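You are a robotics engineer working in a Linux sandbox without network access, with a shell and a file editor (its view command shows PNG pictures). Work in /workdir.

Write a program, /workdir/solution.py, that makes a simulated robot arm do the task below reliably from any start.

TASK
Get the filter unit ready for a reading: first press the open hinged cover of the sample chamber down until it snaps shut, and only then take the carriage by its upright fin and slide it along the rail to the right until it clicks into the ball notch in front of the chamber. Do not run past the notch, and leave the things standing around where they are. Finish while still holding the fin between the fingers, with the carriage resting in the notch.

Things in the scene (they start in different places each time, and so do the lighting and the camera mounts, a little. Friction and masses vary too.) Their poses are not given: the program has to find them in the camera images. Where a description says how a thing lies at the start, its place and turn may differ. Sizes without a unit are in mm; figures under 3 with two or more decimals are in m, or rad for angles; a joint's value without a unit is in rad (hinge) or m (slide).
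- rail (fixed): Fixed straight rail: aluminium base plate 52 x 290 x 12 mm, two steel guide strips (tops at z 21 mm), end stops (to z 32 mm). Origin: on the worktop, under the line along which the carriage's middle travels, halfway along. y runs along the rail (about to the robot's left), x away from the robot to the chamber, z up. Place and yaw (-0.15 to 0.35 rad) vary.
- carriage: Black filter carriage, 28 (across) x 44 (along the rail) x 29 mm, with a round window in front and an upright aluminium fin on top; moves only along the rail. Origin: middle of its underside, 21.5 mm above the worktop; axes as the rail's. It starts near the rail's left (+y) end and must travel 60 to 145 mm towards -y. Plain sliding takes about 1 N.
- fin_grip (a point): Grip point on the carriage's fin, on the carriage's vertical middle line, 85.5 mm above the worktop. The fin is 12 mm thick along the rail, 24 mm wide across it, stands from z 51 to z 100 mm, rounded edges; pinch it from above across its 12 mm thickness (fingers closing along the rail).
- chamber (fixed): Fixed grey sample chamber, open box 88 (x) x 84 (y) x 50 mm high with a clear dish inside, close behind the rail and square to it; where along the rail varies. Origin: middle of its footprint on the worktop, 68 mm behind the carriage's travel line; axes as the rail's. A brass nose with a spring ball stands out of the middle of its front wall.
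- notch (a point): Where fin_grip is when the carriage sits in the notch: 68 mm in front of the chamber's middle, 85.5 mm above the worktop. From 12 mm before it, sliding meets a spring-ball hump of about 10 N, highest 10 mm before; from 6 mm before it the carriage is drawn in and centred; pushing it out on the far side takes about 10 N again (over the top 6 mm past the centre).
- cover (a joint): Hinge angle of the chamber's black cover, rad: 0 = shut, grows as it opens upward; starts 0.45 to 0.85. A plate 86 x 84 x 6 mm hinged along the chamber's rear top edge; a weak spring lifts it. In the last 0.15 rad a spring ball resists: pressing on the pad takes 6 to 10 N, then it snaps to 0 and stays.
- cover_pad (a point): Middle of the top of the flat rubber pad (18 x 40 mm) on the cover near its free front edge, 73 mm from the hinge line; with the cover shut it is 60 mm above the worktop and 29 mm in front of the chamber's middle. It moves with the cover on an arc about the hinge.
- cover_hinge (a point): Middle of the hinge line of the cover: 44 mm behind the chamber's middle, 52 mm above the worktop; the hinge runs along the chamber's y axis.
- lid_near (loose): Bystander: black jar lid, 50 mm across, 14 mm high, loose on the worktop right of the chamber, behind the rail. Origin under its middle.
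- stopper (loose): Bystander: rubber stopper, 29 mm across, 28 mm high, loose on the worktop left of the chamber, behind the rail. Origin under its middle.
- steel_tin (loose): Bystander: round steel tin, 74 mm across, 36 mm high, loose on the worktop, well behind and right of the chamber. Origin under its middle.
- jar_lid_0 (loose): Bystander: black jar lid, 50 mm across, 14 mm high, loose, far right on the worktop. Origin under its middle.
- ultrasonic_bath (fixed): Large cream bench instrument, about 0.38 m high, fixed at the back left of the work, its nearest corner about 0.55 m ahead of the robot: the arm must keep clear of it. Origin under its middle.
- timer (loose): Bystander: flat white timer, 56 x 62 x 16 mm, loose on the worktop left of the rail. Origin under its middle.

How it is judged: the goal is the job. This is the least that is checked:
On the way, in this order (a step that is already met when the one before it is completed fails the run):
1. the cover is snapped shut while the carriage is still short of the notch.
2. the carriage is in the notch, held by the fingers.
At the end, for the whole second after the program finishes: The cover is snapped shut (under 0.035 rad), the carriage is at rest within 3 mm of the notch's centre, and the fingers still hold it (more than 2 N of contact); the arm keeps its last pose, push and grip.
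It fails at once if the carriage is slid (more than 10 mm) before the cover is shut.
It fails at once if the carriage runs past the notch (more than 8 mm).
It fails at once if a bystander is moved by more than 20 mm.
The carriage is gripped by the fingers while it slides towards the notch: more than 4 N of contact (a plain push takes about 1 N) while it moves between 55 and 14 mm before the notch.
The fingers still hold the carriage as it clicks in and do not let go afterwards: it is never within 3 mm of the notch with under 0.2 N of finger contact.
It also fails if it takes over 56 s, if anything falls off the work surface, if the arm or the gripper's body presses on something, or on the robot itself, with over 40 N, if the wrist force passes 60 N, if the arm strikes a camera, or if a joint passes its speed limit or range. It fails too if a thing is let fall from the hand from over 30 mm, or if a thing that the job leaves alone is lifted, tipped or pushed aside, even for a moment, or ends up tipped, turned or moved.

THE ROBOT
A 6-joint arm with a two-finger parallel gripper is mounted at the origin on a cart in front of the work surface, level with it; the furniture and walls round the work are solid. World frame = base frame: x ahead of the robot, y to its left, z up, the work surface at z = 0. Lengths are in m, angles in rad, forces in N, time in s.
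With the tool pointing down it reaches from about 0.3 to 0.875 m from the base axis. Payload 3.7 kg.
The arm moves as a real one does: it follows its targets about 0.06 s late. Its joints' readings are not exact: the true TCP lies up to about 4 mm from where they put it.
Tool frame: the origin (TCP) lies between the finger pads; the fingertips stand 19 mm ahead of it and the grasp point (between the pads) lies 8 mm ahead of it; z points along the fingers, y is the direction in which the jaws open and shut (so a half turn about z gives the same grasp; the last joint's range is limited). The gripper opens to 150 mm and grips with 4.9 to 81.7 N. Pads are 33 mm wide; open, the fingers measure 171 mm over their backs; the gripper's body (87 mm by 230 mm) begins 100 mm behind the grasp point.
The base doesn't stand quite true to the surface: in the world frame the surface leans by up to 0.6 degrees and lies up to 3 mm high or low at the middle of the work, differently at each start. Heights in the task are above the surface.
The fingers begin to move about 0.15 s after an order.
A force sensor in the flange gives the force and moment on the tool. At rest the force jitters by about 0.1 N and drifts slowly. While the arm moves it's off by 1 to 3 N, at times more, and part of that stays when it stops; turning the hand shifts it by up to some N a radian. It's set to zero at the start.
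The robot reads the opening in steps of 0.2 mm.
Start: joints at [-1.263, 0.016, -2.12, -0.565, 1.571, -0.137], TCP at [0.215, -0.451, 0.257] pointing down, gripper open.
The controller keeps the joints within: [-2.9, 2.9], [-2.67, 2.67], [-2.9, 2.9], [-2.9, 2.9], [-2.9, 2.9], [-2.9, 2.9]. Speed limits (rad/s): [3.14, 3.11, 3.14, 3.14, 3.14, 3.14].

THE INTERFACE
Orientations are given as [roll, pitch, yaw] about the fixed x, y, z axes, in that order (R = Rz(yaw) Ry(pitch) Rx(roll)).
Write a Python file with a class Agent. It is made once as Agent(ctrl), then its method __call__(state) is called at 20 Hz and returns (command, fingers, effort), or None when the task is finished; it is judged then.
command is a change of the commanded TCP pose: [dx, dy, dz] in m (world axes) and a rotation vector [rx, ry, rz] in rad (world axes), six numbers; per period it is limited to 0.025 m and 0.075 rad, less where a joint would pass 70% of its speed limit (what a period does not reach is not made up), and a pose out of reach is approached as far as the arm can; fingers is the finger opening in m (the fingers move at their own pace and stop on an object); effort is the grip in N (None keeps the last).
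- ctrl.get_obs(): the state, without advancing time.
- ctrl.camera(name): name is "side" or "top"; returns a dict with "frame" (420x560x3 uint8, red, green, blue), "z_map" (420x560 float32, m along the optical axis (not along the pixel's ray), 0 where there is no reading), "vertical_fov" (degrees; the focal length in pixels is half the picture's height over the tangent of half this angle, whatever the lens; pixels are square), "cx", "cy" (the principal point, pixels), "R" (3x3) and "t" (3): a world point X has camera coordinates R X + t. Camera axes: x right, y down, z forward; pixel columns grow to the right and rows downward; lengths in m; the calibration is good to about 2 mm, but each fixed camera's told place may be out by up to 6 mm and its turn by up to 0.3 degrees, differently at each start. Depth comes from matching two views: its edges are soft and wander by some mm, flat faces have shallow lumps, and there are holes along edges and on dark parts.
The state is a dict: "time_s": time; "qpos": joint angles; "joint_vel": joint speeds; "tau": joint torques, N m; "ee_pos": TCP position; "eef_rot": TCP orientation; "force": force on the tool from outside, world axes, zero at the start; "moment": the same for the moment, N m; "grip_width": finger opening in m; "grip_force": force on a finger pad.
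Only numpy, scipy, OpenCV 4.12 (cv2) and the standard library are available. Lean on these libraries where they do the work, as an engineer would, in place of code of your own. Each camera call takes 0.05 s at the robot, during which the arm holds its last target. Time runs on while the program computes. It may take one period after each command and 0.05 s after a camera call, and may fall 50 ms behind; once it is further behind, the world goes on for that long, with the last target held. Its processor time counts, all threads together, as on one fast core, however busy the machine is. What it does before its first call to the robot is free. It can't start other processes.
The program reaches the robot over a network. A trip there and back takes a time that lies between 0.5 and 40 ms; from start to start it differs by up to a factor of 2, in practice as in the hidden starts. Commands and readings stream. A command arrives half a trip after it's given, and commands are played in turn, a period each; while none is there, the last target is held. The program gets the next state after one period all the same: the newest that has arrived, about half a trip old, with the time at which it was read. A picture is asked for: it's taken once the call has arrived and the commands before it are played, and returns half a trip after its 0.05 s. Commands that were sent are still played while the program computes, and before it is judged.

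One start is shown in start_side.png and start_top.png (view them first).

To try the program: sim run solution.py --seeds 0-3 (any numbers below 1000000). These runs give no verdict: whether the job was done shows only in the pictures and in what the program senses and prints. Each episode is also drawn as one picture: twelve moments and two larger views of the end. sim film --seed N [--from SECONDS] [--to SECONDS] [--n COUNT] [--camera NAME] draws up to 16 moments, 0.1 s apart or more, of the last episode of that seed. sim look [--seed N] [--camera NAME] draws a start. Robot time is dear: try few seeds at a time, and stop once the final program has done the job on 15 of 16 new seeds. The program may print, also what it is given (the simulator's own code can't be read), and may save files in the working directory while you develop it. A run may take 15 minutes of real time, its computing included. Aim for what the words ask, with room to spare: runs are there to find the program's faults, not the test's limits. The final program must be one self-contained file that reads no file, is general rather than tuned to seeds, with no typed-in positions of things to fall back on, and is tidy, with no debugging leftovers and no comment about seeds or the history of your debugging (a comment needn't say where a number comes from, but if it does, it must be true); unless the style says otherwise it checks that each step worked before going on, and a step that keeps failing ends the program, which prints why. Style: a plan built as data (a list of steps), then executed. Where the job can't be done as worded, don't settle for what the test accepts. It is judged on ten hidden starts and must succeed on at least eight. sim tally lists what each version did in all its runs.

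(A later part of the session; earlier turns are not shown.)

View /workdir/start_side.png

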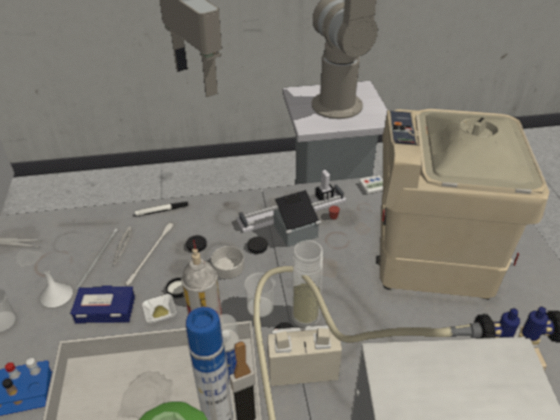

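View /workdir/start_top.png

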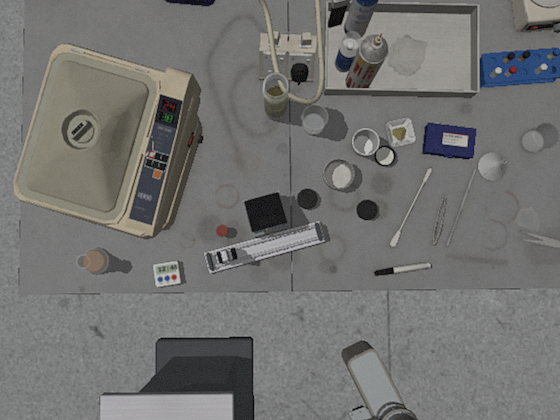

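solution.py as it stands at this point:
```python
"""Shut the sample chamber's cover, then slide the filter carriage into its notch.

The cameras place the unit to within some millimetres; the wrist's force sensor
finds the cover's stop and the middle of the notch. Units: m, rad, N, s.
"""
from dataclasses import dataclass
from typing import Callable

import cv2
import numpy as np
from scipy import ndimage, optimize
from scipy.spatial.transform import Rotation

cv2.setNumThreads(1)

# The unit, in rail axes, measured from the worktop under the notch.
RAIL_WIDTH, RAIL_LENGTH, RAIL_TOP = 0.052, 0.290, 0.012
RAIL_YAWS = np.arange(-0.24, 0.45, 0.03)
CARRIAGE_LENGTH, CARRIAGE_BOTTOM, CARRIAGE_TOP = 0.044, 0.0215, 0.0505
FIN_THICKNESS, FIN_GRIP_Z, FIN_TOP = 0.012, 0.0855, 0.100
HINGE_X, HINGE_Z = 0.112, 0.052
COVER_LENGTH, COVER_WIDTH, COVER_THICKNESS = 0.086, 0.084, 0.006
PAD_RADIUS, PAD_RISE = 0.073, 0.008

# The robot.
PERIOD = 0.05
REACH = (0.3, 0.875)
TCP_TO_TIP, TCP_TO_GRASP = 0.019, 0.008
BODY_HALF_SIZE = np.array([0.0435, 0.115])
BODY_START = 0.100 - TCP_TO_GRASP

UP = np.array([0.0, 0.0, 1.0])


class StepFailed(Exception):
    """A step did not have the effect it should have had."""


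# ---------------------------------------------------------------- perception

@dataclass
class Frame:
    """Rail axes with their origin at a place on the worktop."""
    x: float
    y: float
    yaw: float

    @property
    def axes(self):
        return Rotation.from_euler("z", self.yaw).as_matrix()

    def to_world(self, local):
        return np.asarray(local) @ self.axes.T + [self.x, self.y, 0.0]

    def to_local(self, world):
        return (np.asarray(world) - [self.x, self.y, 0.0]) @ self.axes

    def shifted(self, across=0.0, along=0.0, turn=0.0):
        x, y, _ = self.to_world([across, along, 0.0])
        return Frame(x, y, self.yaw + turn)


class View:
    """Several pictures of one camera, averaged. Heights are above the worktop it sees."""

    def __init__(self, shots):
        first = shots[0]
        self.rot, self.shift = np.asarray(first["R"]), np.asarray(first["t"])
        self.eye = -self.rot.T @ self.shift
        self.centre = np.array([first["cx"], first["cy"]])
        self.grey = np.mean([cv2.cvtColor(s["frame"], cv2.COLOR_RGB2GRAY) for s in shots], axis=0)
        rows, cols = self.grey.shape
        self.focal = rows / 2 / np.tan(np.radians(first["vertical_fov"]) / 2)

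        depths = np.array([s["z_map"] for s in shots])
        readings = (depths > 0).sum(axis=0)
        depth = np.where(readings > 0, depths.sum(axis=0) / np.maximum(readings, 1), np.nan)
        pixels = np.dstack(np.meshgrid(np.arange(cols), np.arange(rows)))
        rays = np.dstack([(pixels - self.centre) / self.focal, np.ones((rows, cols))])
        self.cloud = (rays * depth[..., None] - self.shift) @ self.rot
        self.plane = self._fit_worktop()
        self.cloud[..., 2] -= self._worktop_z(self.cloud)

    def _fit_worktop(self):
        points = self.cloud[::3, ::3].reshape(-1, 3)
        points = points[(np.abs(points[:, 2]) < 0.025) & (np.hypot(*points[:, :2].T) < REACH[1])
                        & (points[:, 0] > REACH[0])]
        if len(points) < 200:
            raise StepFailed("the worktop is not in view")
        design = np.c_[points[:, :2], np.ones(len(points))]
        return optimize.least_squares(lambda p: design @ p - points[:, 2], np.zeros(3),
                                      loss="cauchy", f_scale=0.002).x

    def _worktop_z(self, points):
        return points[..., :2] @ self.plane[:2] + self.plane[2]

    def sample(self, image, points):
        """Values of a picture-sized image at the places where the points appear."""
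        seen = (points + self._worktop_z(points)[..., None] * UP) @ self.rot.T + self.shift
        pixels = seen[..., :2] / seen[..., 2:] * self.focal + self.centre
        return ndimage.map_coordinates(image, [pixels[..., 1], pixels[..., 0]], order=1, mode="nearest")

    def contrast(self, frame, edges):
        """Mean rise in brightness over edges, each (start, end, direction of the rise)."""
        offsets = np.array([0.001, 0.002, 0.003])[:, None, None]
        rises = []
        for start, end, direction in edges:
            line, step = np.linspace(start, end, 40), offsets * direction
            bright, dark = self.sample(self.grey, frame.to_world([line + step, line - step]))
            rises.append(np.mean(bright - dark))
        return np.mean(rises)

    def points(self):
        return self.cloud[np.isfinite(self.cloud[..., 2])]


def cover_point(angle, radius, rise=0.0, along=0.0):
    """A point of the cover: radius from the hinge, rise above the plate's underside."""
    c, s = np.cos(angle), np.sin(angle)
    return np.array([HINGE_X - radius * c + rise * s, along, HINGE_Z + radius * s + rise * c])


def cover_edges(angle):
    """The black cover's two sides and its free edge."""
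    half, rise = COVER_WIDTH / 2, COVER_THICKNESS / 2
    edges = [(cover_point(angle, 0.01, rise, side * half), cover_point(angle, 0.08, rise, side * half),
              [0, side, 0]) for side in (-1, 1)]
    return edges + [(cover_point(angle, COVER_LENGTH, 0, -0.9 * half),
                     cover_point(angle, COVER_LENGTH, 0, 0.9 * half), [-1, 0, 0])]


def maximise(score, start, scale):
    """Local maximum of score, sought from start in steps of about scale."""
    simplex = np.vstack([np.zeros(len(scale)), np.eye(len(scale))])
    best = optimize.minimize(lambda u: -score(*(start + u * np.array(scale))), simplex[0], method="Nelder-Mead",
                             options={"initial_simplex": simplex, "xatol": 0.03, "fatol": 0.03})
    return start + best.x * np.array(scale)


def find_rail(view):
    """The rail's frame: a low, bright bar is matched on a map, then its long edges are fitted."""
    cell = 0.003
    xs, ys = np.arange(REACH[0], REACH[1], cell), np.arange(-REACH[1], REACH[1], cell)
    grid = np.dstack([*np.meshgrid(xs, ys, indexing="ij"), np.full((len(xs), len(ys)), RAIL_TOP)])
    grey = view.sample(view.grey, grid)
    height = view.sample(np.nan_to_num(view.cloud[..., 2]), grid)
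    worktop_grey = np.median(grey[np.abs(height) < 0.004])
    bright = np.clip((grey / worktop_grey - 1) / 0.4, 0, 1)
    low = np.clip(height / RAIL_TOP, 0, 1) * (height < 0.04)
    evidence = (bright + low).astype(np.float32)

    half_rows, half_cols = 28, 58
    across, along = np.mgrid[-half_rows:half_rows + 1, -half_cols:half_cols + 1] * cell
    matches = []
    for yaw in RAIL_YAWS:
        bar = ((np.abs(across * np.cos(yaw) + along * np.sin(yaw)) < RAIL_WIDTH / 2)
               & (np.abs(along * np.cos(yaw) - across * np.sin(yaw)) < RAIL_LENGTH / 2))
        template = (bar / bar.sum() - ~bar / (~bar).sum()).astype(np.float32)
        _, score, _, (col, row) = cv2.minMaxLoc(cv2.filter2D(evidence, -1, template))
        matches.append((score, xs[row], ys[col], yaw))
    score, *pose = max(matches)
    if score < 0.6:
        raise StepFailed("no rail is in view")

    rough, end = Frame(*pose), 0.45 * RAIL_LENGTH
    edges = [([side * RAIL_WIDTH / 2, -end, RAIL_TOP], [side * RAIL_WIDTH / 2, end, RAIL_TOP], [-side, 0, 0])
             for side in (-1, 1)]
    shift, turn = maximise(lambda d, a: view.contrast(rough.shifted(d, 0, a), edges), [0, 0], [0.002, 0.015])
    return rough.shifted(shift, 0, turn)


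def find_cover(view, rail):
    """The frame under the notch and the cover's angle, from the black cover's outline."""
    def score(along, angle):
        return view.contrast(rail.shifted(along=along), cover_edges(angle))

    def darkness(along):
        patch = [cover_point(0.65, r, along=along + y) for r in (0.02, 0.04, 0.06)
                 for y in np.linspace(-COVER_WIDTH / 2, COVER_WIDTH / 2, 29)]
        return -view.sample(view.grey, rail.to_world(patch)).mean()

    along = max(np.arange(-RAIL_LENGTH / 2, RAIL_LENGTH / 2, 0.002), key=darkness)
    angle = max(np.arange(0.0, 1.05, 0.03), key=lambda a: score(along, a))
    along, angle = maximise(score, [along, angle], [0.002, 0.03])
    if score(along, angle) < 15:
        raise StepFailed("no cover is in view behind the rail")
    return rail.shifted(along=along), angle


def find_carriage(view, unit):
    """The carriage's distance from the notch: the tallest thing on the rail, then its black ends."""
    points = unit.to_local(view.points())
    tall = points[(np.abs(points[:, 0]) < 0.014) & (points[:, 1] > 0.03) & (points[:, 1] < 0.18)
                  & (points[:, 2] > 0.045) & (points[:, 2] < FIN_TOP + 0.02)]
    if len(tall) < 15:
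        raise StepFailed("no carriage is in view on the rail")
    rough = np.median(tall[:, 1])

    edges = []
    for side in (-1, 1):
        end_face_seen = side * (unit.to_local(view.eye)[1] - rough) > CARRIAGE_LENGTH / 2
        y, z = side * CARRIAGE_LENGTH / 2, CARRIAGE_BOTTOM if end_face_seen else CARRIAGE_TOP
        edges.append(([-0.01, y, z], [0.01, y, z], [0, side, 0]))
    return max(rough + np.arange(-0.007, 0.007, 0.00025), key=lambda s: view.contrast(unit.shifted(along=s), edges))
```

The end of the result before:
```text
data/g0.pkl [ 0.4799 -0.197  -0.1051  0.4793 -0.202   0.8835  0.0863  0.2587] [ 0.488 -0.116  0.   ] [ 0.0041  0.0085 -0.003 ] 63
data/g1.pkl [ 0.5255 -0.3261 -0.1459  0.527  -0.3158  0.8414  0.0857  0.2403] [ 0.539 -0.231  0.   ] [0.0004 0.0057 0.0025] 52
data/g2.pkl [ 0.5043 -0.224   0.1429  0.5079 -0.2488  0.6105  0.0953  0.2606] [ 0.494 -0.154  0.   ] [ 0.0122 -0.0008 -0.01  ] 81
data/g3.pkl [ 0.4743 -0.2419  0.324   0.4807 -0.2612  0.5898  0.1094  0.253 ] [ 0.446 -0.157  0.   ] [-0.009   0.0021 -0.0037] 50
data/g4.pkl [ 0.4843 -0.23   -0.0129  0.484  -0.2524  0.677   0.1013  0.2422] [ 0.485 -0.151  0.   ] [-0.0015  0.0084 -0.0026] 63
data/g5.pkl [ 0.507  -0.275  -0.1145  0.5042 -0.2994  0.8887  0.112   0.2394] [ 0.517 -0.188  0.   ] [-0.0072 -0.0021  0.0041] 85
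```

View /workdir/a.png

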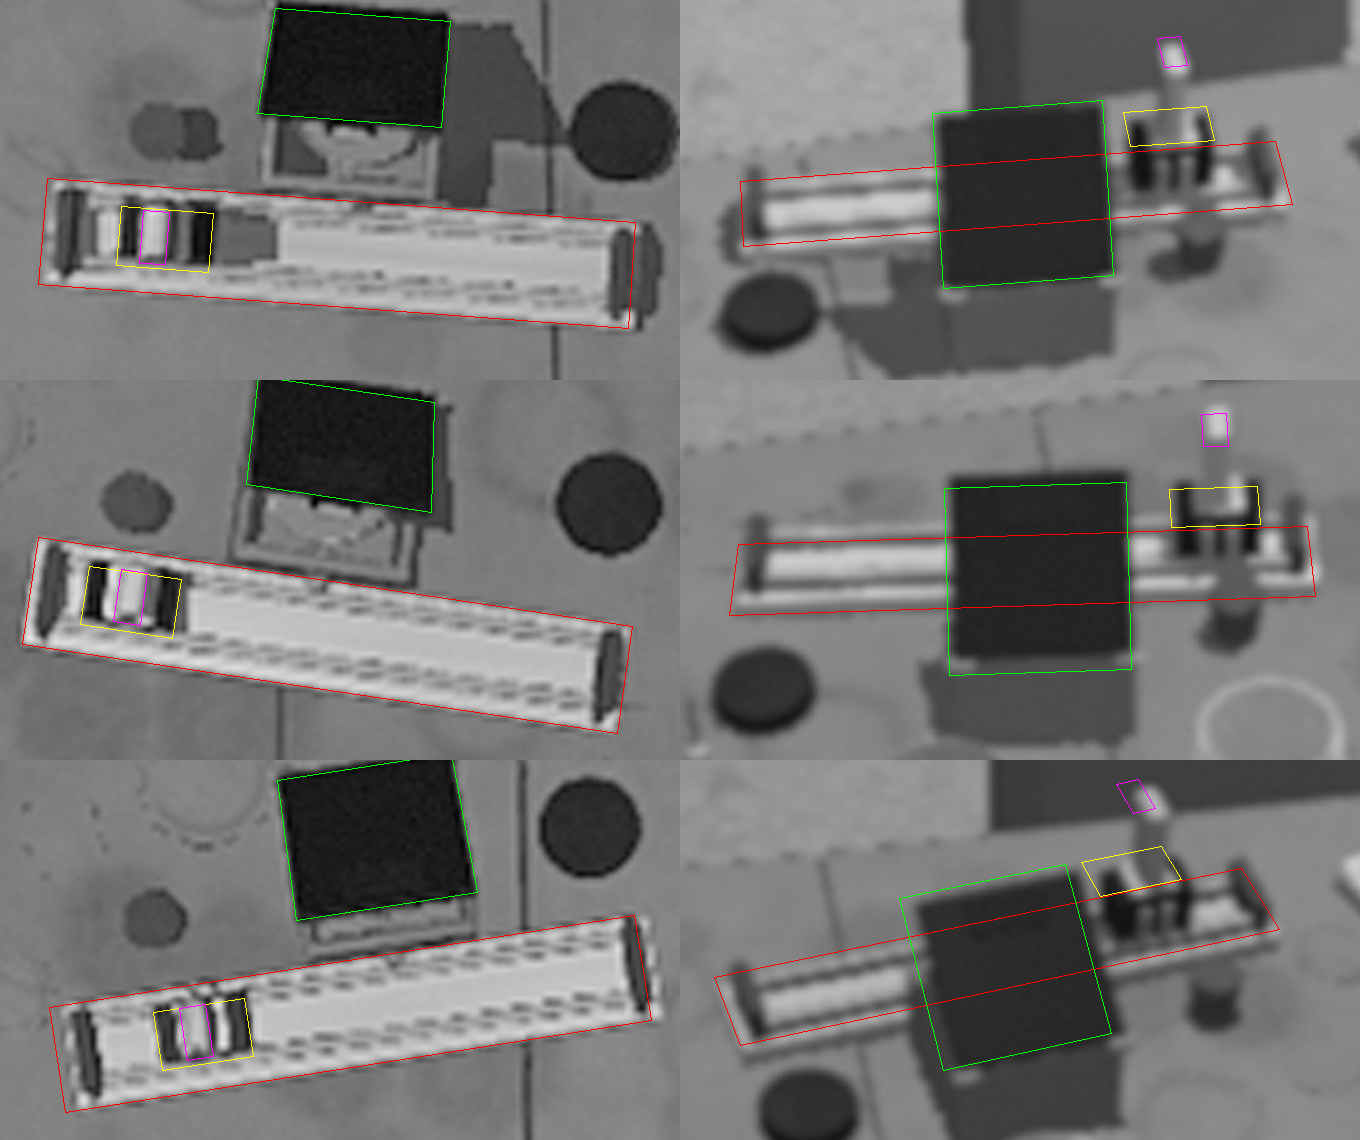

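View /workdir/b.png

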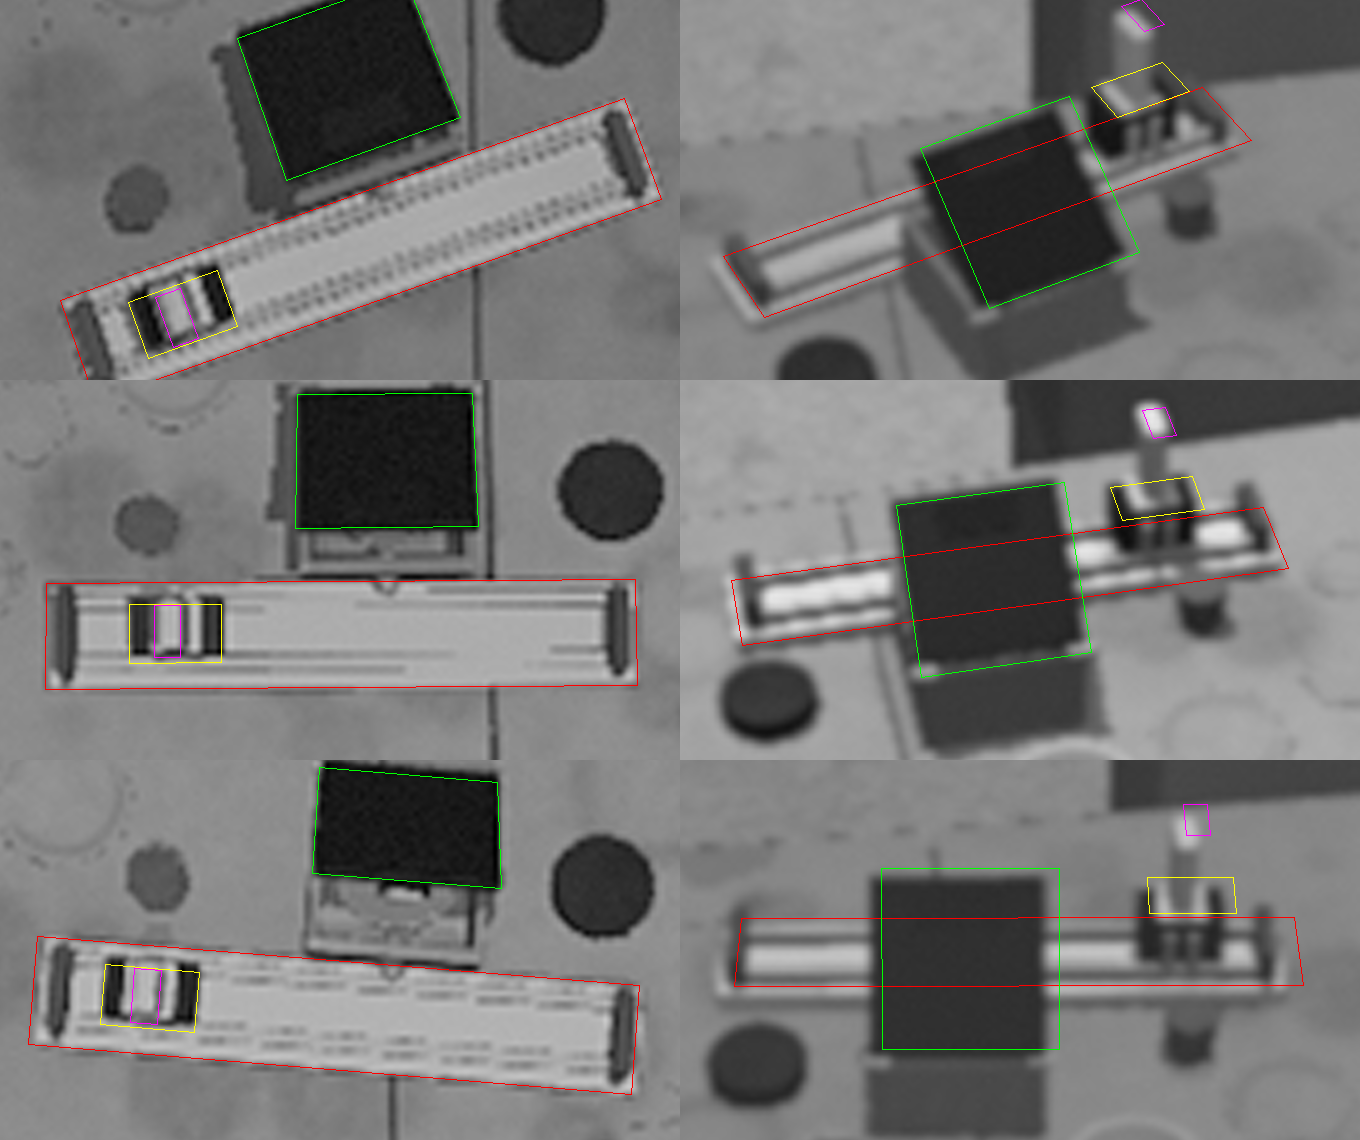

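```bash
cd /workdir; cat >> solution.py <<'E'


def split_the_difference(side, unit, angle):
    """The frame halfway to where the side camera sees the cover: the two cameras err independently."""
    rear = [cover_point(angle, 0.002, COVER_THICKNESS / 2, y * COVER_WIDTH) for y in (-0.3, 0.3)]
    edges = cover_edges(angle) + [(*rear, [1, 0, 0])]

    def score(across, along):
        return side.contrast(unit.shifted(across, along), edges)

    steps = np.arange(-0.018, 0.0181, 0.003)
    rough = max(((a, b) for a in steps for b in steps), key=lambda shift: score(*shift))
    shift = maximise(score, rough, [0.0015, 0.0015])
    if score(*shift) < 10 or np.abs(shift).max() > 0.022:
        return unit
    return unit.shifted(*shift / 2)


def choose_lean(view, unit, travel, hand):
    """The least lean of the hand towards the robot that keeps its body clear of tall things."""
    points = view.points()
    points = points[(points[:, 2] > 0.15) & (np.hypot(*(points - hand)[:, :2].T) > 0.2)]
    x, y, _ = unit.to_local(points).T
    x, y = x[x > -0.1], y[x > -0.1]
    beside = np.maximum(np.abs(y - travel / 2) - travel / 2 - BODY_HALF_SIZE[1], 0)
    for lean in np.radians(np.arange(0, 51, 2.5)):
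        body_edge = BODY_HALF_SIZE[0] * np.cos(lean) - GRASP_TO_BODY * np.sin(lean)
        gaps = np.sort(np.hypot(np.maximum(x - body_edge, 0), beside))
        gap = gaps[5] if len(gaps) > 5 else np.inf  # a few stray points are no obstacle
        if gap > 0.025:
            break
    if gap < 0.005:
        raise StepFailed("there is no room for the hand above the fin")
    return lean


def cover_height(view, unit):
    """Height of the cover's front part."""
    x, y, z = unit.to_local(view.points()).T
    heights = z[(np.abs(HINGE_X - x - 0.05) < 0.015) & (np.abs(y) < 0.028) & (z < 0.14)]
    if len(heights) < 20:
        raise StepFailed("the cover cannot be seen")
    return np.median(heights)


# -------------------------------------------------------------------- motion

class Arm:
    """Keeps the commanded pose. Its moves are generators that yield one command a period."""

    def __init__(self, state):
        self.state = state
        self.target = np.array(state["ee_pos"], float)
        self.target_rot = self.rot
        self.opening, self.effort = state["grip_width"], GRIP_FORCE
        self.force_zero = np.zeros(3)

    @property
    def pos(self):
        return np.array(self.state["ee_pos"], float)

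    @property
    def rot(self):
        return Rotation.from_euler("xyz", self.state["eef_rot"])

    @property
    def force(self):
        return self.state["force"] - self.force_zero

    def step(self, shift=np.zeros(3), turn=np.zeros(3)):
        self.target = self.target + shift
        self.target_rot = Rotation.from_rotvec(turn) * self.target_rot
        return np.r_[shift, turn], self.opening, self.effort

    def wait(self, seconds):
        for _ in range(round(seconds / PERIOD)):
            yield self.step()

    def mean_force(self, periods=4):
        readings = []
        for _ in range(periods):
            yield self.step()
            readings.append(self.force)
        return np.mean(readings, axis=0)

    def tare(self):
        self.force_zero = self.force_zero + (yield from self.mean_force())

    def glide(self, goal, rot=None, speed=0.25, force_limit=25.0):
        """A straight move with a smooth start and end; it stops if the hand meets something."""
        shift = goal - self.target
        turn = np.zeros(3) if rot is None else (rot * self.target_rot.inv()).as_rotvec()
        seconds = 1.5 * max(np.linalg.norm(shift) / speed, np.linalg.norm(turn) / TURN_SPEED, 0.2)
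        u = np.linspace(0, 1, int(np.ceil(seconds / PERIOD)) + 1)
        for share in np.diff(u * u * (3 - 2 * u)):
            if np.linalg.norm(self.force) > force_limit:
                raise StepFailed("the hand met something on its way")
            yield self.step(share * shift, share * turn)

    def move(self, goal, rot, **options):
        """A glide in free space, repeated until the arm reports that it is there."""
        for _ in range(3):
            yield from self.glide(goal, rot, **options)
            yield from self.wait(0.3)
            if np.linalg.norm(goal - self.pos) < 0.002 and (rot * self.rot.inv()).magnitude() < 0.01:
                return
            self.target, self.target_rot = self.pos, self.rot
        raise StepFailed("the arm cannot reach its goal")


def hand_rotation(yaw, lean=0.0):
    """Fingers down, jaws along the y axis of a frame with this yaw, wrist leaning towards its -x."""
    return Rotation.from_euler("xyz", [np.pi, -lean, yaw])


def give_way(force, slack, gain, limit):
    """The shift for one period that yields to the part of a force beyond slack."""
    return np.clip(gain * (force - np.clip(force, -slack, slack)), -limit, limit)


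# ---------------------------------------------------------------------- task

class Job:
    """The steps of the task, and what they have found out."""

    def __init__(self, ctrl, arm):
        self.ctrl, self.arm = ctrl, arm
        self.unit = None        # rail axes, on the worktop under the notch
        self.cover_angle = None
        self.travel = None      # from the carriage to the notch
        self.lean = None
        self.worktop_z = 0.0    # as the arm feels it
        self.notch = None       # place of the TCP along the rail with the carriage in the notch

    def look(self, camera, shots):
        return View([self.ctrl.camera(camera) for _ in range(shots)])

    def place(self, local):
        return self.unit.to_world(local) + self.worktop_z * UP

    def along(self):
        return self.unit.to_local(self.arm.pos)[1]

    def rail_force(self):
        return self.arm.force @ self.unit.axes

    def survey(self):
        yield from self.arm.wait(0.1)
        top = self.look("top", 5)
        unit, self.cover_angle = find_cover(top, find_rail(top))
        self.travel = find_carriage(top, unit)
        if not 0.05 < self.travel < 0.16:
            raise StepFailed(f"the carriage seems to be {1000 * self.travel:.0f} mm from the notch")
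        self.lean = choose_lean(top, unit, self.travel, self.arm.pos)
        self.unit = split_the_difference(self.look("side", 3), unit, self.cover_angle)

    def press_pose(self, angle):
        """The TCP with the front edge of the shut fingertips on the pad."""
        tip = cover_point(angle, PAD_RADIUS, PAD_RISE) + [0.008 * np.sin(angle), 0, 0]
        return self.place(tip + TCP_TO_TIP * UP)

    def shut_cover(self):
        """Follow the pad's arc, press to the stop, let go and look. The hand's long side points across the rail."""
        arm, rot = self.arm, hand_rotation(self.unit.yaw - np.pi / 2)
        first = self.cover_angle + 0.1
        arm.opening = 0.0
        yield from arm.move(self.press_pose(first) + 0.03 * UP, rot)
        yield from arm.tare()
        try:
            yield from arm.glide(self.press_pose(first), speed=0.06, force_limit=PRESS_FORCE)
            for angle in np.arange(first, 0.22, -0.025):
                if arm.force[2] > 5.0:
                    break
                yield arm.step(self.press_pose(angle) - arm.target)

            stop = self.press_pose(0.0)[2]
            while arm.force[2] < PRESS_FORCE:
                if arm.pos[2] < stop - 0.012:
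                    raise StepFailed("the fingers did not find the cover")
                speed = np.interp(arm.force[2], [3.0, PRESS_FORCE], [0.007, 0.003])
                yield arm.step(-speed * PERIOD * UP)
            felt = arm.pos[2] - stop
        except StepFailed:
            yield from self.leave_cover()
            raise
        yield from self.leave_cover()

        height = cover_height(self.look("side", 3), self.unit)
        if felt > 0.009 or height > 0.072:
            raise StepFailed(f"the cover is not shut: it stands {1000 * height:.0f} mm high")
        self.worktop_z += felt

    def leave_cover(self):
        arm = self.arm
        yield from arm.glide(arm.target + 0.02 * UP, speed=0.06, force_limit=np.inf)
        yield from arm.glide(self.place([0.0, -0.04, CLEAR_Z]))
        yield from arm.wait(0.2)

    def grip_pose(self):
        rot = hand_rotation(self.unit.yaw, self.lean)
        return self.place([0.0, self.travel, FIN_GRIP_Z]) - rot.apply([0, 0, TCP_TO_GRASP]), rot

    def turn_hand(self):
        """Turn the jaws along the rail while the hand is right of the chamber, far from the tall instrument."""
        self.arm.opening = OPEN_FOR_FIN
        yield from self.arm.move(self.place([0.0, -0.04, CLEAR_Z]), self.grip_pose()[1])

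    def grip_fin(self):
        """Come down over the fin and close slowly, giving way to whichever finger touches first."""
        arm, (goal, rot) = self.arm, self.grip_pose()
        arm.opening = OPEN_FOR_FIN
        yield from arm.move(goal + 0.05 * UP, rot)
        yield from arm.tare()
        try:
            yield from arm.move(goal, rot, speed=0.06, force_limit=8.0)
            yield from arm.tare()
            for arm.opening in np.r_[np.arange(OPEN_FOR_FIN, 0.006, -0.001), np.zeros(10)]:
                yield arm.step(self.unit.axes @ give_way(self.rail_force(), 2.0, 1e-4, 6e-4))
            self.check_grip()
        except StepFailed:
            arm.opening = OPEN_FOR_FIN
            yield from arm.wait(0.6)
            yield from arm.glide(arm.target + 0.05 * UP, speed=0.06, force_limit=np.inf)
            raise

    def check_grip(self):
        width, force = self.arm.state["grip_width"], self.arm.state["grip_force"]
        if abs(width - FIN_THICKNESS) > 0.004 or force < GRIP_FORCE / 3:
            raise StepFailed(f"the fin is not held (opening {1000 * width:.1f} mm, {force:.1f} N)")

    def slide(self, speed):
        """One period's travel to the right, yielding across the rail and upwards."""
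        self.check_grip()
        force = self.rail_force()
        if abs(force[1]) > JAM_FORCE:
            raise StepFailed("the carriage is jammed")
        shift = give_way(force, 3.0, 2e-5, 2e-4)
        shift[1] = -speed * PERIOD
        return self.arm.step(self.unit.axes @ shift)

    def slide_to_hump(self):
        while self.along() > 0.035:
            yield self.slide(0.03)

    def click_in(self):
        peak, peak_at = 0.0, None
        while True:
            force, along = self.rail_force()[1], self.along()
            if force > peak:
                peak, peak_at = force, along
            if peak > 6 and along < peak_at - 0.009:
                break
            if along < -0.012:
                raise StepFailed("no notch was felt")
            yield self.slide(0.005)
        yield from self.arm.wait(1.0)


@dataclass
class Step:
    name: str
    run: Callable
    tries: int


PLAN = [
    Step("find the unit", Job.survey, 3),
    Step("shut the cover", Job.shut_cover, 2),
    Step("turn the hand", Job.turn_hand, 1),
    Step("grip the fin", Job.grip_fin, 2),
    Step("slide towards the notch", Job.slide_to_hump, 1),
    Step("click into the notch", Job.click_in, 1),
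]


class Agent:
    def __init__(self, ctrl):
        self.arm = Arm(ctrl.get_obs())
        self.commands = self.execute(Job(ctrl, self.arm), PLAN)

    def __call__(self, state):
        self.arm.state = state
        return next(self.commands, None)

    @staticmethod
    def execute(job, plan):
        for step in plan:
            for attempt in range(1, step.tries + 1):
                try:
                    yield from step.run(job)
                    break
                except StepFailed as why:
                    print(f"'{step.name}' failed (try {attempt} of {step.tries}): {why}")
            else:
                print(f"Stopping: could not {step.name}.")
                return
        print("Done: the cover is shut and the carriage is held in the notch.")
E
python3 - <<'E'
s=open('/workdir/solution.py').read()
s=s.replace("BODY_START = 0.100 - TCP_TO_GRASP\n","""GRASP_TO_BODY = 0.100

# How the job is done.
CLEAR_Z = 0.17
TURN_SPEED = 1.1
PRESS_FORCE = 16.0
OPEN_FOR_FIN = 0.046
GRIP_FORCE = 35.0
JAM_FORCE = 25.0
""")
open('/workdir/solution.py','w').write(s)
E
cat > tail.py <<'E'


# ---- development logging
import pickle, os, time
_A=Agent
class Agent(_A):
    def __init__(s,ctrl):
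        s.log=[]; s.shots=[]; s.cur=None
        class C:
            def camera(_,n):
                r=ctrl.camera(n); s.shots.append((n,r)); return r
        s.arm=Arm(ctrl.get_obs()); s.job=Job(C(),s.arm)
        def wrap(st):
            def run(j):
                s.cur=st.name; yield from st.run(j)
            return Step(st.name,run,st.tries)
        s.commands=s.execute(s.job,[wrap(p) for p in PLAN])
    def __call__(s,state):
        r=_A.__call__(s,state); j=s.job
        s.log.append((s.cur,dict(state),s.arm.target.copy(),s.arm.force.copy()))
        if r is None:
            name=f'/workdir/logs/{int(time.time())}_{os.getpid()}_{int(1e4*j.travel) if j.travel else 0}.pkl'
            u=j.unit
            pickle.dump(dict(log=s.log,shots=s.shots,unit=(u.x,u.y,u.yaw) if u else None,notch=j.notch),open(name,'wb'))
            if u: print(name[9:],'unit %.4f %.4f %.3f'%(u.x,u.y,u.yaw),'angle %.2f travel %.4f lean %.0f z %.4f end %.4f'%(j.cover_angle,j.travel,np.degrees(j.lean),j.worktop_z,j.along()),'F',j.rail_force().round(1),'grip %.4f %.1f'%(state['grip_width'],state['grip_force']))
        return r
E
mkdir -p logs; cat solution.py tail.py > dev.py; sim run dev.py --seeds 0-0
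```

```text
seed 0: ran (15.31 s, 0.23 s of it while the program computed)
  peaks (forces smoothed over 0.04 s; joint_speed as a share of its limit): {'wrist_N': 22.04, 'joint_speed': 0.24}
  printed:
    'shut the cover' failed (try 1 of 2): the cover is not shut: it stands 67 mm high
    'shut the cover' failed (try 2 of 2): the cover is not shut: it stands 67 mm high
    Stopping: could not shut the cover.
    logs/1799224227_1057_858.pkl unit 0.5233 -0.3146 -0.146 angle 0.84 travel 0.0859 lean 0 z 0.0000 end -0.0408 F [-0.1 -0.6  0. ] grip 0.0004 0.0
seed 0 drawn, picture: /workdir/pics/film_7_0.png
1 run
```

View /workdir/pics/film_7_0.png

```bash
cd /workdir; cat > lg.py <<'E'
import pickle,glob,sys,numpy as np
from solution import *
def load(i=-1):
    return pickle.load(open(sorted(glob.glob('logs/*'))[i],'rb'))
if __name__=='__main__':
    d=load(int(sys.argv[1])); u=Frame(*d['unit']); a,b=map(float,sys.argv[2:4]); k=int(sys.argv[4]) if len(sys.argv)>4 else 1
    np.set_printoptions(suppress=True,precision=1,floatmode='fixed',linewidth=200)
    for n,s,t,f in d['log'][::k]:
        if a<=s['time_s']<=b: print(n[:8],'%.2f'%s['time_s'],u.to_local(s['ee_pos'])*1e3,(t-s['ee_pos'])@u.axes*1e3,f@u.axes,'%.1f %.1f'%(s['grip_width']*1e3,s['grip_force']))
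E
python3 lg.py -1 3 9
```

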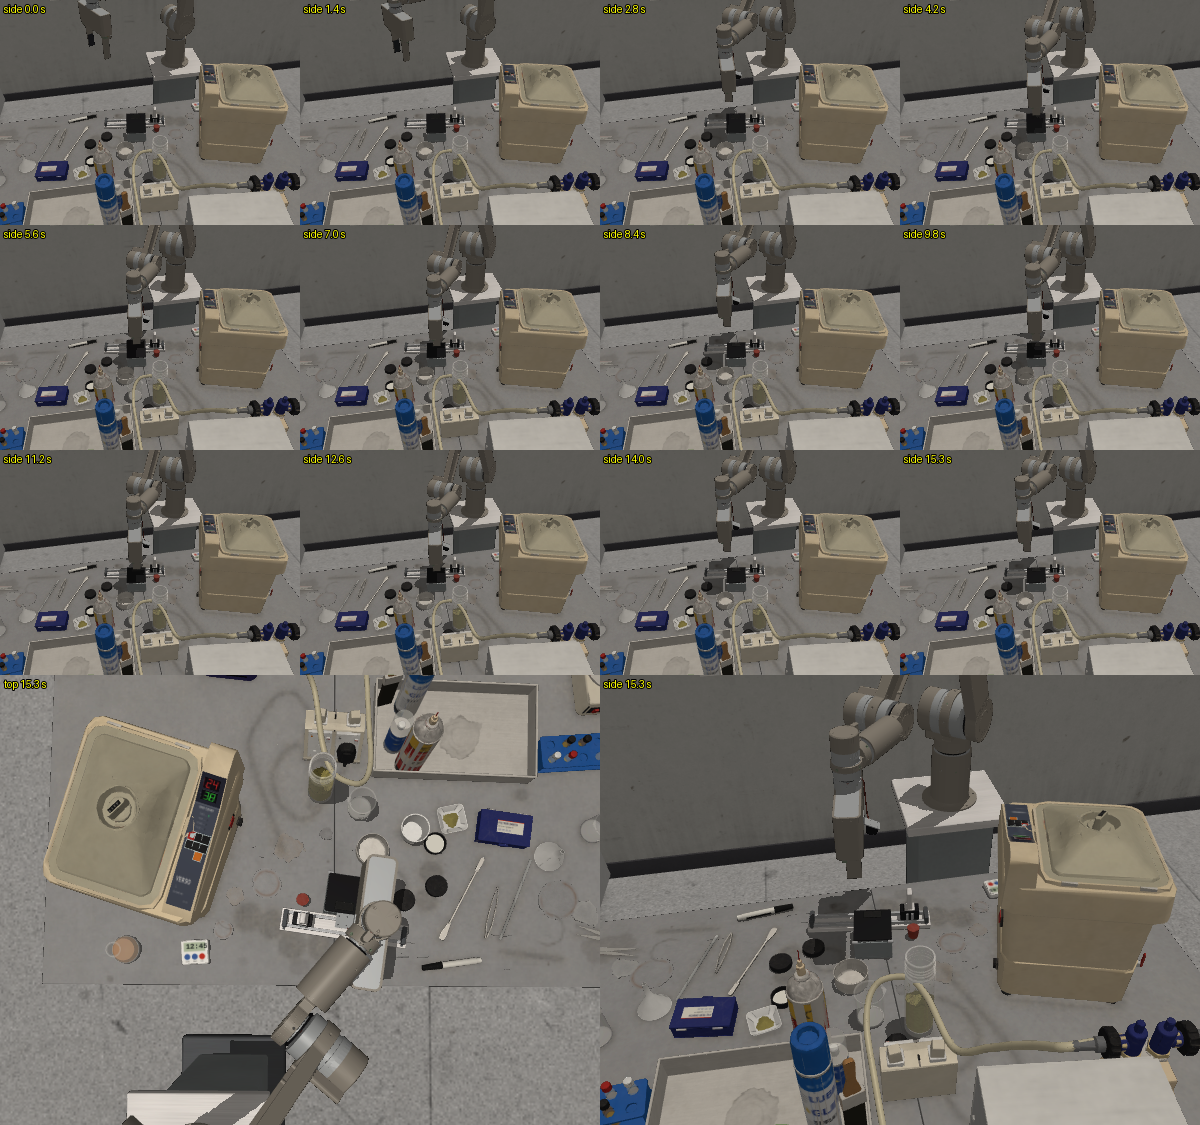

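```text
shut the 3.03 [ 50.2 -15.4 173.1] [12.9  6.1 -3.6] [ 5.2 -2.0  0.9] 0.4 0.0
shut the 3.08 [ 56.3 -12.3 171.5] [11.6  5.4 -3.2] [ 5.0 -0.4  0.3] 0.4 0.0
shut the 3.13 [ 62.0  -9.5 170.0] [10.1  4.7 -2.8] [ 4.4 -1.8 -0.4] 0.4 0.0
shut the 3.18 [ 67.0  -7.1 168.7] [ 8.5  3.9 -2.4] [ 4.6 -2.0 -0.6] 0.4 0.0
shut the 3.23 [ 71.3  -5.0 167.6] [ 7.0  3.2 -2.0] [ 5.2 -2.0 -0.7] 0.4 0.0
shut the 3.28 [ 74.9  -3.2 166.6] [ 5.4  2.4 -1.5] [ 4.9 -1.7 -0.2] 0.4 0.0
shut the 3.33 [ 77.8  -1.8 165.9] [ 3.7  1.6 -1.1] [ 5.0 -1.8 -0.6] 0.4 0.0
shut the 3.38 [ 80.1  -0.8 165.4] [ 1.9  0.8 -0.7] [ 4.8 -1.8 -0.6] 0.4 0.0
shut the 3.43 [ 81.5  -0.2 165.0] [ 0.5  0.2 -0.3] [ 4.6 -1.7 -0.1] 0.4 0.0
shut the 3.48 [ 82.1   0.0 164.9] [-0.2 -0.0 -0.2] [ 4.4 -1.4 -0.0] 0.4 0.0
shut the 3.53 [ 82.2   0.1 164.9] [-0.2 -0.1 -0.2] [ 4.1 -1.4  0.1] 0.4 0.0
shut the 3.58 [ 82.1   0.0 164.9] [-0.2 -0.0 -0.2] [ 4.1 -1.8  0.1] 0.4 0.0
shut the 3.63 [ 82.1   0.0 164.9] [-0.2 -0.0 -0.2] [ 3.8 -1.7 -0.4] 0.4 0.0
shut the 3.68 [ 82.1   0.0 164.8] [-0.1 -0.0 -0.1] [ 4.1 -1.5 -0.1] 0.4 0.0
shut the 3.73 [ 82.1   0.0 164.8] [-0.1 -0.0 -0.1] [ 4.1 -1.6 -0.3] 0.4 0.0
shut the 3.78 [ 82.1   0.1 164.8] [-0.1 -0.1 -0.1] [ 4.1 -2.0 -0.2] 0.4 0.0
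shut the 3.83 [ 82.1   0.1 164.8] [-0.1 -0.1 -0.1] [ 3.9 -1.9 -0.0] 0.4 0.0
shut the 3.88 [ 82.1   0.0 164.8] [-0.1 -0.0 -0.1] [ 4.1 -1.8 -0.1] 0.4 0.0
shut the 3.93 [ 82.1   0.1 164.8] [-0.1 -0.1 -0.4] [-0.1  0.1 -0.3] 0.4 0.0
shut the 3.98 [ 82.1   0.0 164.8] [-0.1 -0.0 -1.4] [0.2 0.1 0.1] 0.4 0.0
shut the 4.03 [ 82.1   0.1 164.8] [-0.1 -0.1 -2.9] [-0.2  0.2  0.2] 0.4 0.0
shut the 4.08 [ 82.1   0.1 164.7] [-0.2 -0.1 -4.7] [-0.0 -0.0  0.3] 0.4 0.0
shut the 4.13 [ 82.4  -0.1 164.2] [-0.4  0.1 -6.4] [ 0.7 -0.9  0.8] 0.4 0.0
shut the 4.18 [ 82.5  -0.1 162.6] [-0.6  0.1 -7.4] [ 0.8 -0.4  0.5] 0.4 0.0
shut the 4.23 [ 82.4  -0.1 160.2] [-0.5  0.1 -7.7] [ 1.2 -0.5  0.8] 0.4 0.0
shut the 4.28 [ 82.2  -0.0 157.2] [-0.3  0.0 -7.5] [1.0 0.1 0.2] 0.4 0.0
shut the 4.33 [ 82.0   0.1 154.1] [-0.1 -0.1 -7.2] [0.3 0.1 0.2] 0.4 0.0
shut the 4.38 [ 81.9   0.1 150.9] [ 0.0 -0.1 -6.7] [-0.1  0.2  0.1] 0.4 0.0
shut the 4.43 [ 81.9   0.1 147.9] [ 0.1 -0.1 -6.2] [0.5 0.5 0.3] 0.4 0.0
shut the 4.48 [ 81.9   0.2 145.0] [ 0.1 -0.2 -5.6] [0.7 0.6 0.3] 0.4 0.0
shut the 4.53 [ 81.8   0.1 142.3] [ 0.1 -0.1 -4.8] [1.0 0.6 0.0] 0.4 0.0
shut the 4.58 [ 81.8   0.1 139.9] [ 0.1 -0.1 -3.9] [1.1 0.2 0.1] 0.4 0.0
shut the 4.63 [ 81.8   0.0 137.8] [ 0.2 -0.0 -2.8] [0.9 0.5 0.2] 0.4 0.0
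shut the 4.68 [ 81.8   0.0 136.2] [ 0.2 -0.0 -1.5] [ 0.4 -0.5  0.6] 0.4 0.0
shut the 4.73 [ 81.8  -0.0 135.0] [ 0.2  0.0 -0.3] [ 1.1 -0.0  0.4] 0.4 0.0
shut the 4.78 [ 81.8  -0.0 134.5] [-1.5  0.0 -0.7] [ 0.7  0.0 -0.2] 0.4 0.0
shut the 4.83 [ 81.8  -0.1 134.5] [-3.3  0.1 -1.7] [1.1 0.1 0.5] 0.4 0.0
shut the 4.88 [ 81.4  -0.2 134.2] [-4.5  0.2 -2.4] [ 1.6 -0.1  0.9] 0.4 0.0
shut the 4.93 [ 79.8  -0.2 133.0] [-4.5  0.2 -2.3] [2.1 0.8 0.5] 0.4 0.2
shut the 4.98 [ 77.6  -0.1 131.6] [-4.0  0.1 -2.0] [ 2.0 -0.0  0.4] 0.4 0.2
shut the 5.03 [ 75.6  -0.0 130.4] [-3.5  0.0 -1.9] [ 1.9 -0.0  0.1] 0.4 0.2
shut the 5.08 [ 73.9   0.0 129.4] [-3.4 -0.0 -2.1] [1.7 0.1 0.0] 0.4 0.2
shut the 5.13 [ 72.3  -0.0 128.6] [-3.4  0.0 -2.4] [ 1.1 -0.3 -0.2] 0.4 0.2
shut the 5.18 [ 70.9  -0.1 127.7] [-3.4  0.1 -2.7] [ 1.6 -0.6  0.3] 0.4 0.2
shut the 5.23 [ 69.4  -0.1 126.7] [-3.5  0.1 -3.0] [ 2.1 -0.3  0.7] 0.4 0.2
shut the 5.28 [ 67.9  -0.2 125.6] [-3.4  0.2 -3.2] [ 2.3 -0.1  0.2] 0.4 0.2
shut the 5.33 [ 66.5  -0.1 124.4] [-3.4  0.1 -3.3] [1.8 0.2 0.0] 0.4 0.3
shut the 5.38 [ 65.0  -0.1 123.1] [-3.3  0.1 -3.4] [1.9 0.6 0.7] 0.4 0.3
shut the 5.43 [ 63.6  -0.1 121.8] [-3.3  0.1 -3.5] [ 1.9 -0.0  0.3] 0.4 0.3
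shut the 5.48 [ 62.2  -0.2 120.6] [-3.2  0.2 -3.7] [ 1.8 -0.1  0.5] 0.4 0.3
shut the 5.53 [ 60.9  -0.2 119.5] [-3.2  0.2 -4.1] [ 2.2 -0.1  0.5] 0.4 0.3
shut the 5.58 [ 59.6  -0.2 118.4] [-3.2  0.2 -4.5] [1.7 0.1 0.7] 0.4 0.3
shut the 5.63 [ 58.4  -0.3 117.4] [-3.2  0.3 -4.9] [1.3 0.4 0.7] 0.4 0.3
shut the 5.68 [ 57.2  -0.3 116.0] [-3.2  0.3 -5.1] [2.3 0.3 1.3] 0.4 0.3
shut the 5.73 [ 55.9  -0.3 114.5] [-3.1  0.3 -5.1] [ 2.7 -0.2  1.8] 0.4 0.3
shut the 5.78 [ 54.7  -0.3 112.7] [-3.0  0.3 -4.9] [ 2.2 -0.4  1.1] 0.4 0.3
shut the 5.83 [ 53.4  -0.2 110.9] [-2.8  0.2 -4.7] [2.1 0.1 0.5] 0.4 0.4
shut the 5.88 [ 52.2  -0.2 109.1] [-2.7  0.2 -4.5] [ 2.3 -0.3  1.4] 0.4 0.4
shut the 5.93 [ 51.1  -0.2 107.4] [-2.5  0.2 -4.4] [2.5 0.4 1.1] 0.4 0.4
shut the 5.98 [ 50.0  -0.2 105.6] [-2.4  0.2 -4.4] [2.0 0.4 1.4] 0.4 0.4
shut the 6.03 [ 49.0  -0.2 104.0] [-2.3  0.2 -4.4] [2.1 0.4 1.0] 0.4 0.4
shut the 6.08 [ 48.0  -0.2 102.3] [-2.2  0.2 -4.3] [1.7 0.9 0.5] 0.4 0.4
shut the 6.13 [ 47.1  -0.2 100.5] [-2.1  0.2 -4.3] [ 1.4 -0.1  0.9] 0.4 0.4
shut the 6.18 [46.1 -0.1 98.8] [-1.2  0.1 -3.0] [1.7 0.1 1.6] 0.4 0.4
shut the 6.23 [45.3 -0.1 97.1] [-0.3  0.1 -1.6] [ 1.4 -0.5  1.2] 0.4 0.4
shut the 6.28 [44.5 -0.0 95.7] [ 0.4  0.0 -0.5] [ 0.8 -0.2  0.4] 0.4 0.4
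shut the 6.33 [44.4 -0.0 95.2] [ 0.5  0.0 -0.4] [1.1 0.1 1.3] 0.4 0.5
shut the 6.38 [44.5 -0.1 95.0] [ 0.4  0.1 -0.5] [-0.1  0.8  1.5] 0.4 0.6
shut the 6.43 [44.6 -0.1 94.9] [ 0.3  0.1 -0.8] [-0.2  0.7  1.7] 0.4 0.6
shut the 6.48 [44.8 -0.2 94.8] [ 0.2  0.2 -1.0] [-0.7  0.9  2.2] 0.4 0.8
shut the 6.53 [44.9 -0.3 94.6] [ 0.1  0.3 -1.2] [-1.7  1.0  3.5] 0.4 1.4
shut the 6.58 [44.9 -0.3 94.3] [ 0.0  0.3 -1.3] [-3.6  2.0  5.7] 0.4 2.6
shut the 6.63 [44.9 -0.3 94.1] [ 0.0  0.3 -1.3] [-5.7  3.0  8.5] 0.4 4.0
shut the 6.68 [44.9 -0.4 93.9] [ 0.1  0.4 -1.3] [-6.3  3.2  9.6] 0.4 4.6
shut the 6.73 [44.9 -0.4 93.8] [ 0.1  0.4 -1.4] [-7.6  3.7 11.3] 0.4 5.3
shut the 6.78 [44.8 -0.4 93.6] [ 0.1  0.4 -1.5] [-9.4  4.4 12.9] 0.4 6.2
shut the 6.83 [44.9 -0.4 93.5] [ 0.1  0.4 -1.5] [-10.7   4.9  14.4] 0.4 7.0
shut the 6.88 [44.9 -0.4 93.4] [ 0.1  0.4 -1.6] [-11.5   5.4  15.6] 0.4 7.6
shut the 6.93 [44.8 -0.5 93.4] [ 0.1  0.5 -1.1] [-12.3   5.9  17.0] 0.4 8.2
shut the 6.98 [44.8 -0.5 93.3] [0.1 0.5 0.3] [-12.9   6.0  17.7] 0.4 8.6
shut the 7.03 [44.9 -0.5 93.3] [0.1 0.5 2.1] [-11.3   5.1  16.5] 0.4 8.1
shut the 7.08 [44.8 -0.4 93.5] [0.1 0.4 4.3] [-5.0  3.0  9.7] 0.4 4.9
shut the 7.13 [44.6 -0.2 94.1] [0.3 0.2 6.3] [0.8 0.7 0.7] 0.4 0.2
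shut the 7.18 [44.2 -0.0 95.4] [0.7 0.0 7.8] [ 0.6  0.8 -0.2] 0.4 0.0
shut the 7.23 [44.0  0.1 97.6] [ 0.9 -0.1  8.2] [ 0.9  1.1 -1.0] 0.4 0.0
shut the 7.28 [ 44.2   0.0 100.7] [ 0.7 -0.0  7.5] [ 1.2  0.2 -0.7] 0.4 0.0
shut the 7.33 [ 44.6  -0.2 104.1] [0.4 0.2 6.0] [ 1.0 -0.1 -0.6] 0.4 0.0
shut the 7.38 [ 44.9  -0.3 107.3] [0.1 0.3 4.1] [1.1 0.1 0.1] 0.4 0.0
shut the 7.43 [ 45.1  -0.4 109.9] [-0.2  0.4  1.9] [ 0.9  0.3 -0.2] 0.4 0.0
shut the 7.48 [ 45.3  -0.5 111.8] [-1.4 -0.5  1.4] [ 1.2  0.5 -0.2] 0.4 0.0
shut the 7.53 [ 45.3  -0.5 112.8] [-4.3 -3.0  4.1] [ 1.5  0.6 -0.2] 0.4 0.0
shut the 7.58 [ 44.8  -0.7 113.5] [-8.0 -6.6  9.0] [ 2.5  1.2 -1.1] 0.4 0.0
shut the 7.63 [ 42.6  -2.0 115.2] [-11.2 -10.0  14.2] [ 1.9  1.3 -1.6] 0.4 0.0
shut the 7.68 [ 38.6  -4.9 119.0] [-13.1 -12.4  18.0] [ 0.8  0.9 -1.2] 0.4 0.0
shut the 7.73 [ 33.4  -9.3 125.2] [-14.0 -13.4  19.6] [ 0.9  1.9 -0.9] 0.4 0.0
shut the 7.78 [ 27.7 -14.7 133.1] [-14.2 -13.3  19.4] [ 1.6  1.7 -1.2] 0.4 0.0
shut the 7.83 [ 21.7 -20.5 141.8] [-13.5 -12.2  17.6] [1.2 1.2 0.0] 0.4 0.0
shut the 7.88 [ 15.9 -26.3 150.4] [-11.9 -10.3  14.5] [0.7 0.9 1.1] 0.4 0.0
shut the 7.93 [ 10.4 -31.6 158.4] [-9.4 -7.5 10.3] [0.2 1.8 1.0] 0.4 0.0
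shut the 7.98 [  5.8 -36.2 165.2] [-5.8 -3.8  4.8] [-0.5 -0.8  0.6] 0.4 0.0
shut the 8.03 [  2.5 -39.5 170.2] [-2.5 -0.5 -0.2] [ 0.2 -0.9  0.5] 0.4 0.0
shut the 8.08 [  0.8 -41.4 172.9] [-0.8  1.4 -2.9] [0.6 0.1 1.0] 0.4 0.0
shut the 8.13 [  0.4 -41.6 173.1] [-0.4  1.6 -3.1] [ 1.4  0.4 -0.4] 0.4 0.0
shut the 8.18 [  0.1 -41.3 172.2] [-0.1  1.3 -2.2] [1.1 0.4 0.0] 0.4 0.0
shut the 8.23 [ -0.1 -40.8 171.1] [ 2.0  1.8 -1.2] [0.9 0.1 0.5] 0.4 0.0
shut the 8.49 [ -0.1 -39.9 169.8] [ 7.2  3.4 -0.3] [ 0.7 -0.5  0.8] 0.4 0.0
shut the 8.54 [  0.6 -39.3 169.5] [14.4  6.6 -0.4] [-0.5 -0.5  0.3] 0.4 0.0
shut the 8.59 [  3.7 -37.5 169.1] [20.9  9.5 -0.7] [-1.2 -0.9 -0.7] 0.4 0.0
shut the 8.64 [ 10.5 -34.4 168.9] [24.9 11.7 -1.2] [-0.8 -2.1 -0.1] 0.4 0.0
shut the 8.69 [ 19.9 -30.2 168.7] [26.6 12.9 -1.7] [-0.5 -0.9  0.1] 0.4 0.0
shut the 8.74 [ 30.8 -25.0 168.2] [26.6 13.0 -1.9] [ 1.2 -0.1  0.6] 0.4 0.0
shut the 8.79 [ 42.2 -19.4 167.3] [24.8 12.1 -1.7] [ 1.7  0.3 -0.1] 0.4 0.0
shut the 8.84 [ 53.4 -13.8 166.5] [21.4 10.3 -1.3] [ 0.3  0.3 -0.6] 0.4 0.0
shut the 8.89 [ 63.9  -8.5 165.6] [16.2  7.6 -0.7] [ 0.9 -0.6 -0.1] 0.4 0.0
shut the 8.94 [ 72.7  -4.0 164.8] [ 9.2  4.0 -0.1] [ 0.5 -0.3 -0.3] 0.4 0.0
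shut the 8.99 [ 79.3  -0.7 164.2] [2.7 0.7 0.5] [2.0 0.1 1.0] 0.4 0.0
```

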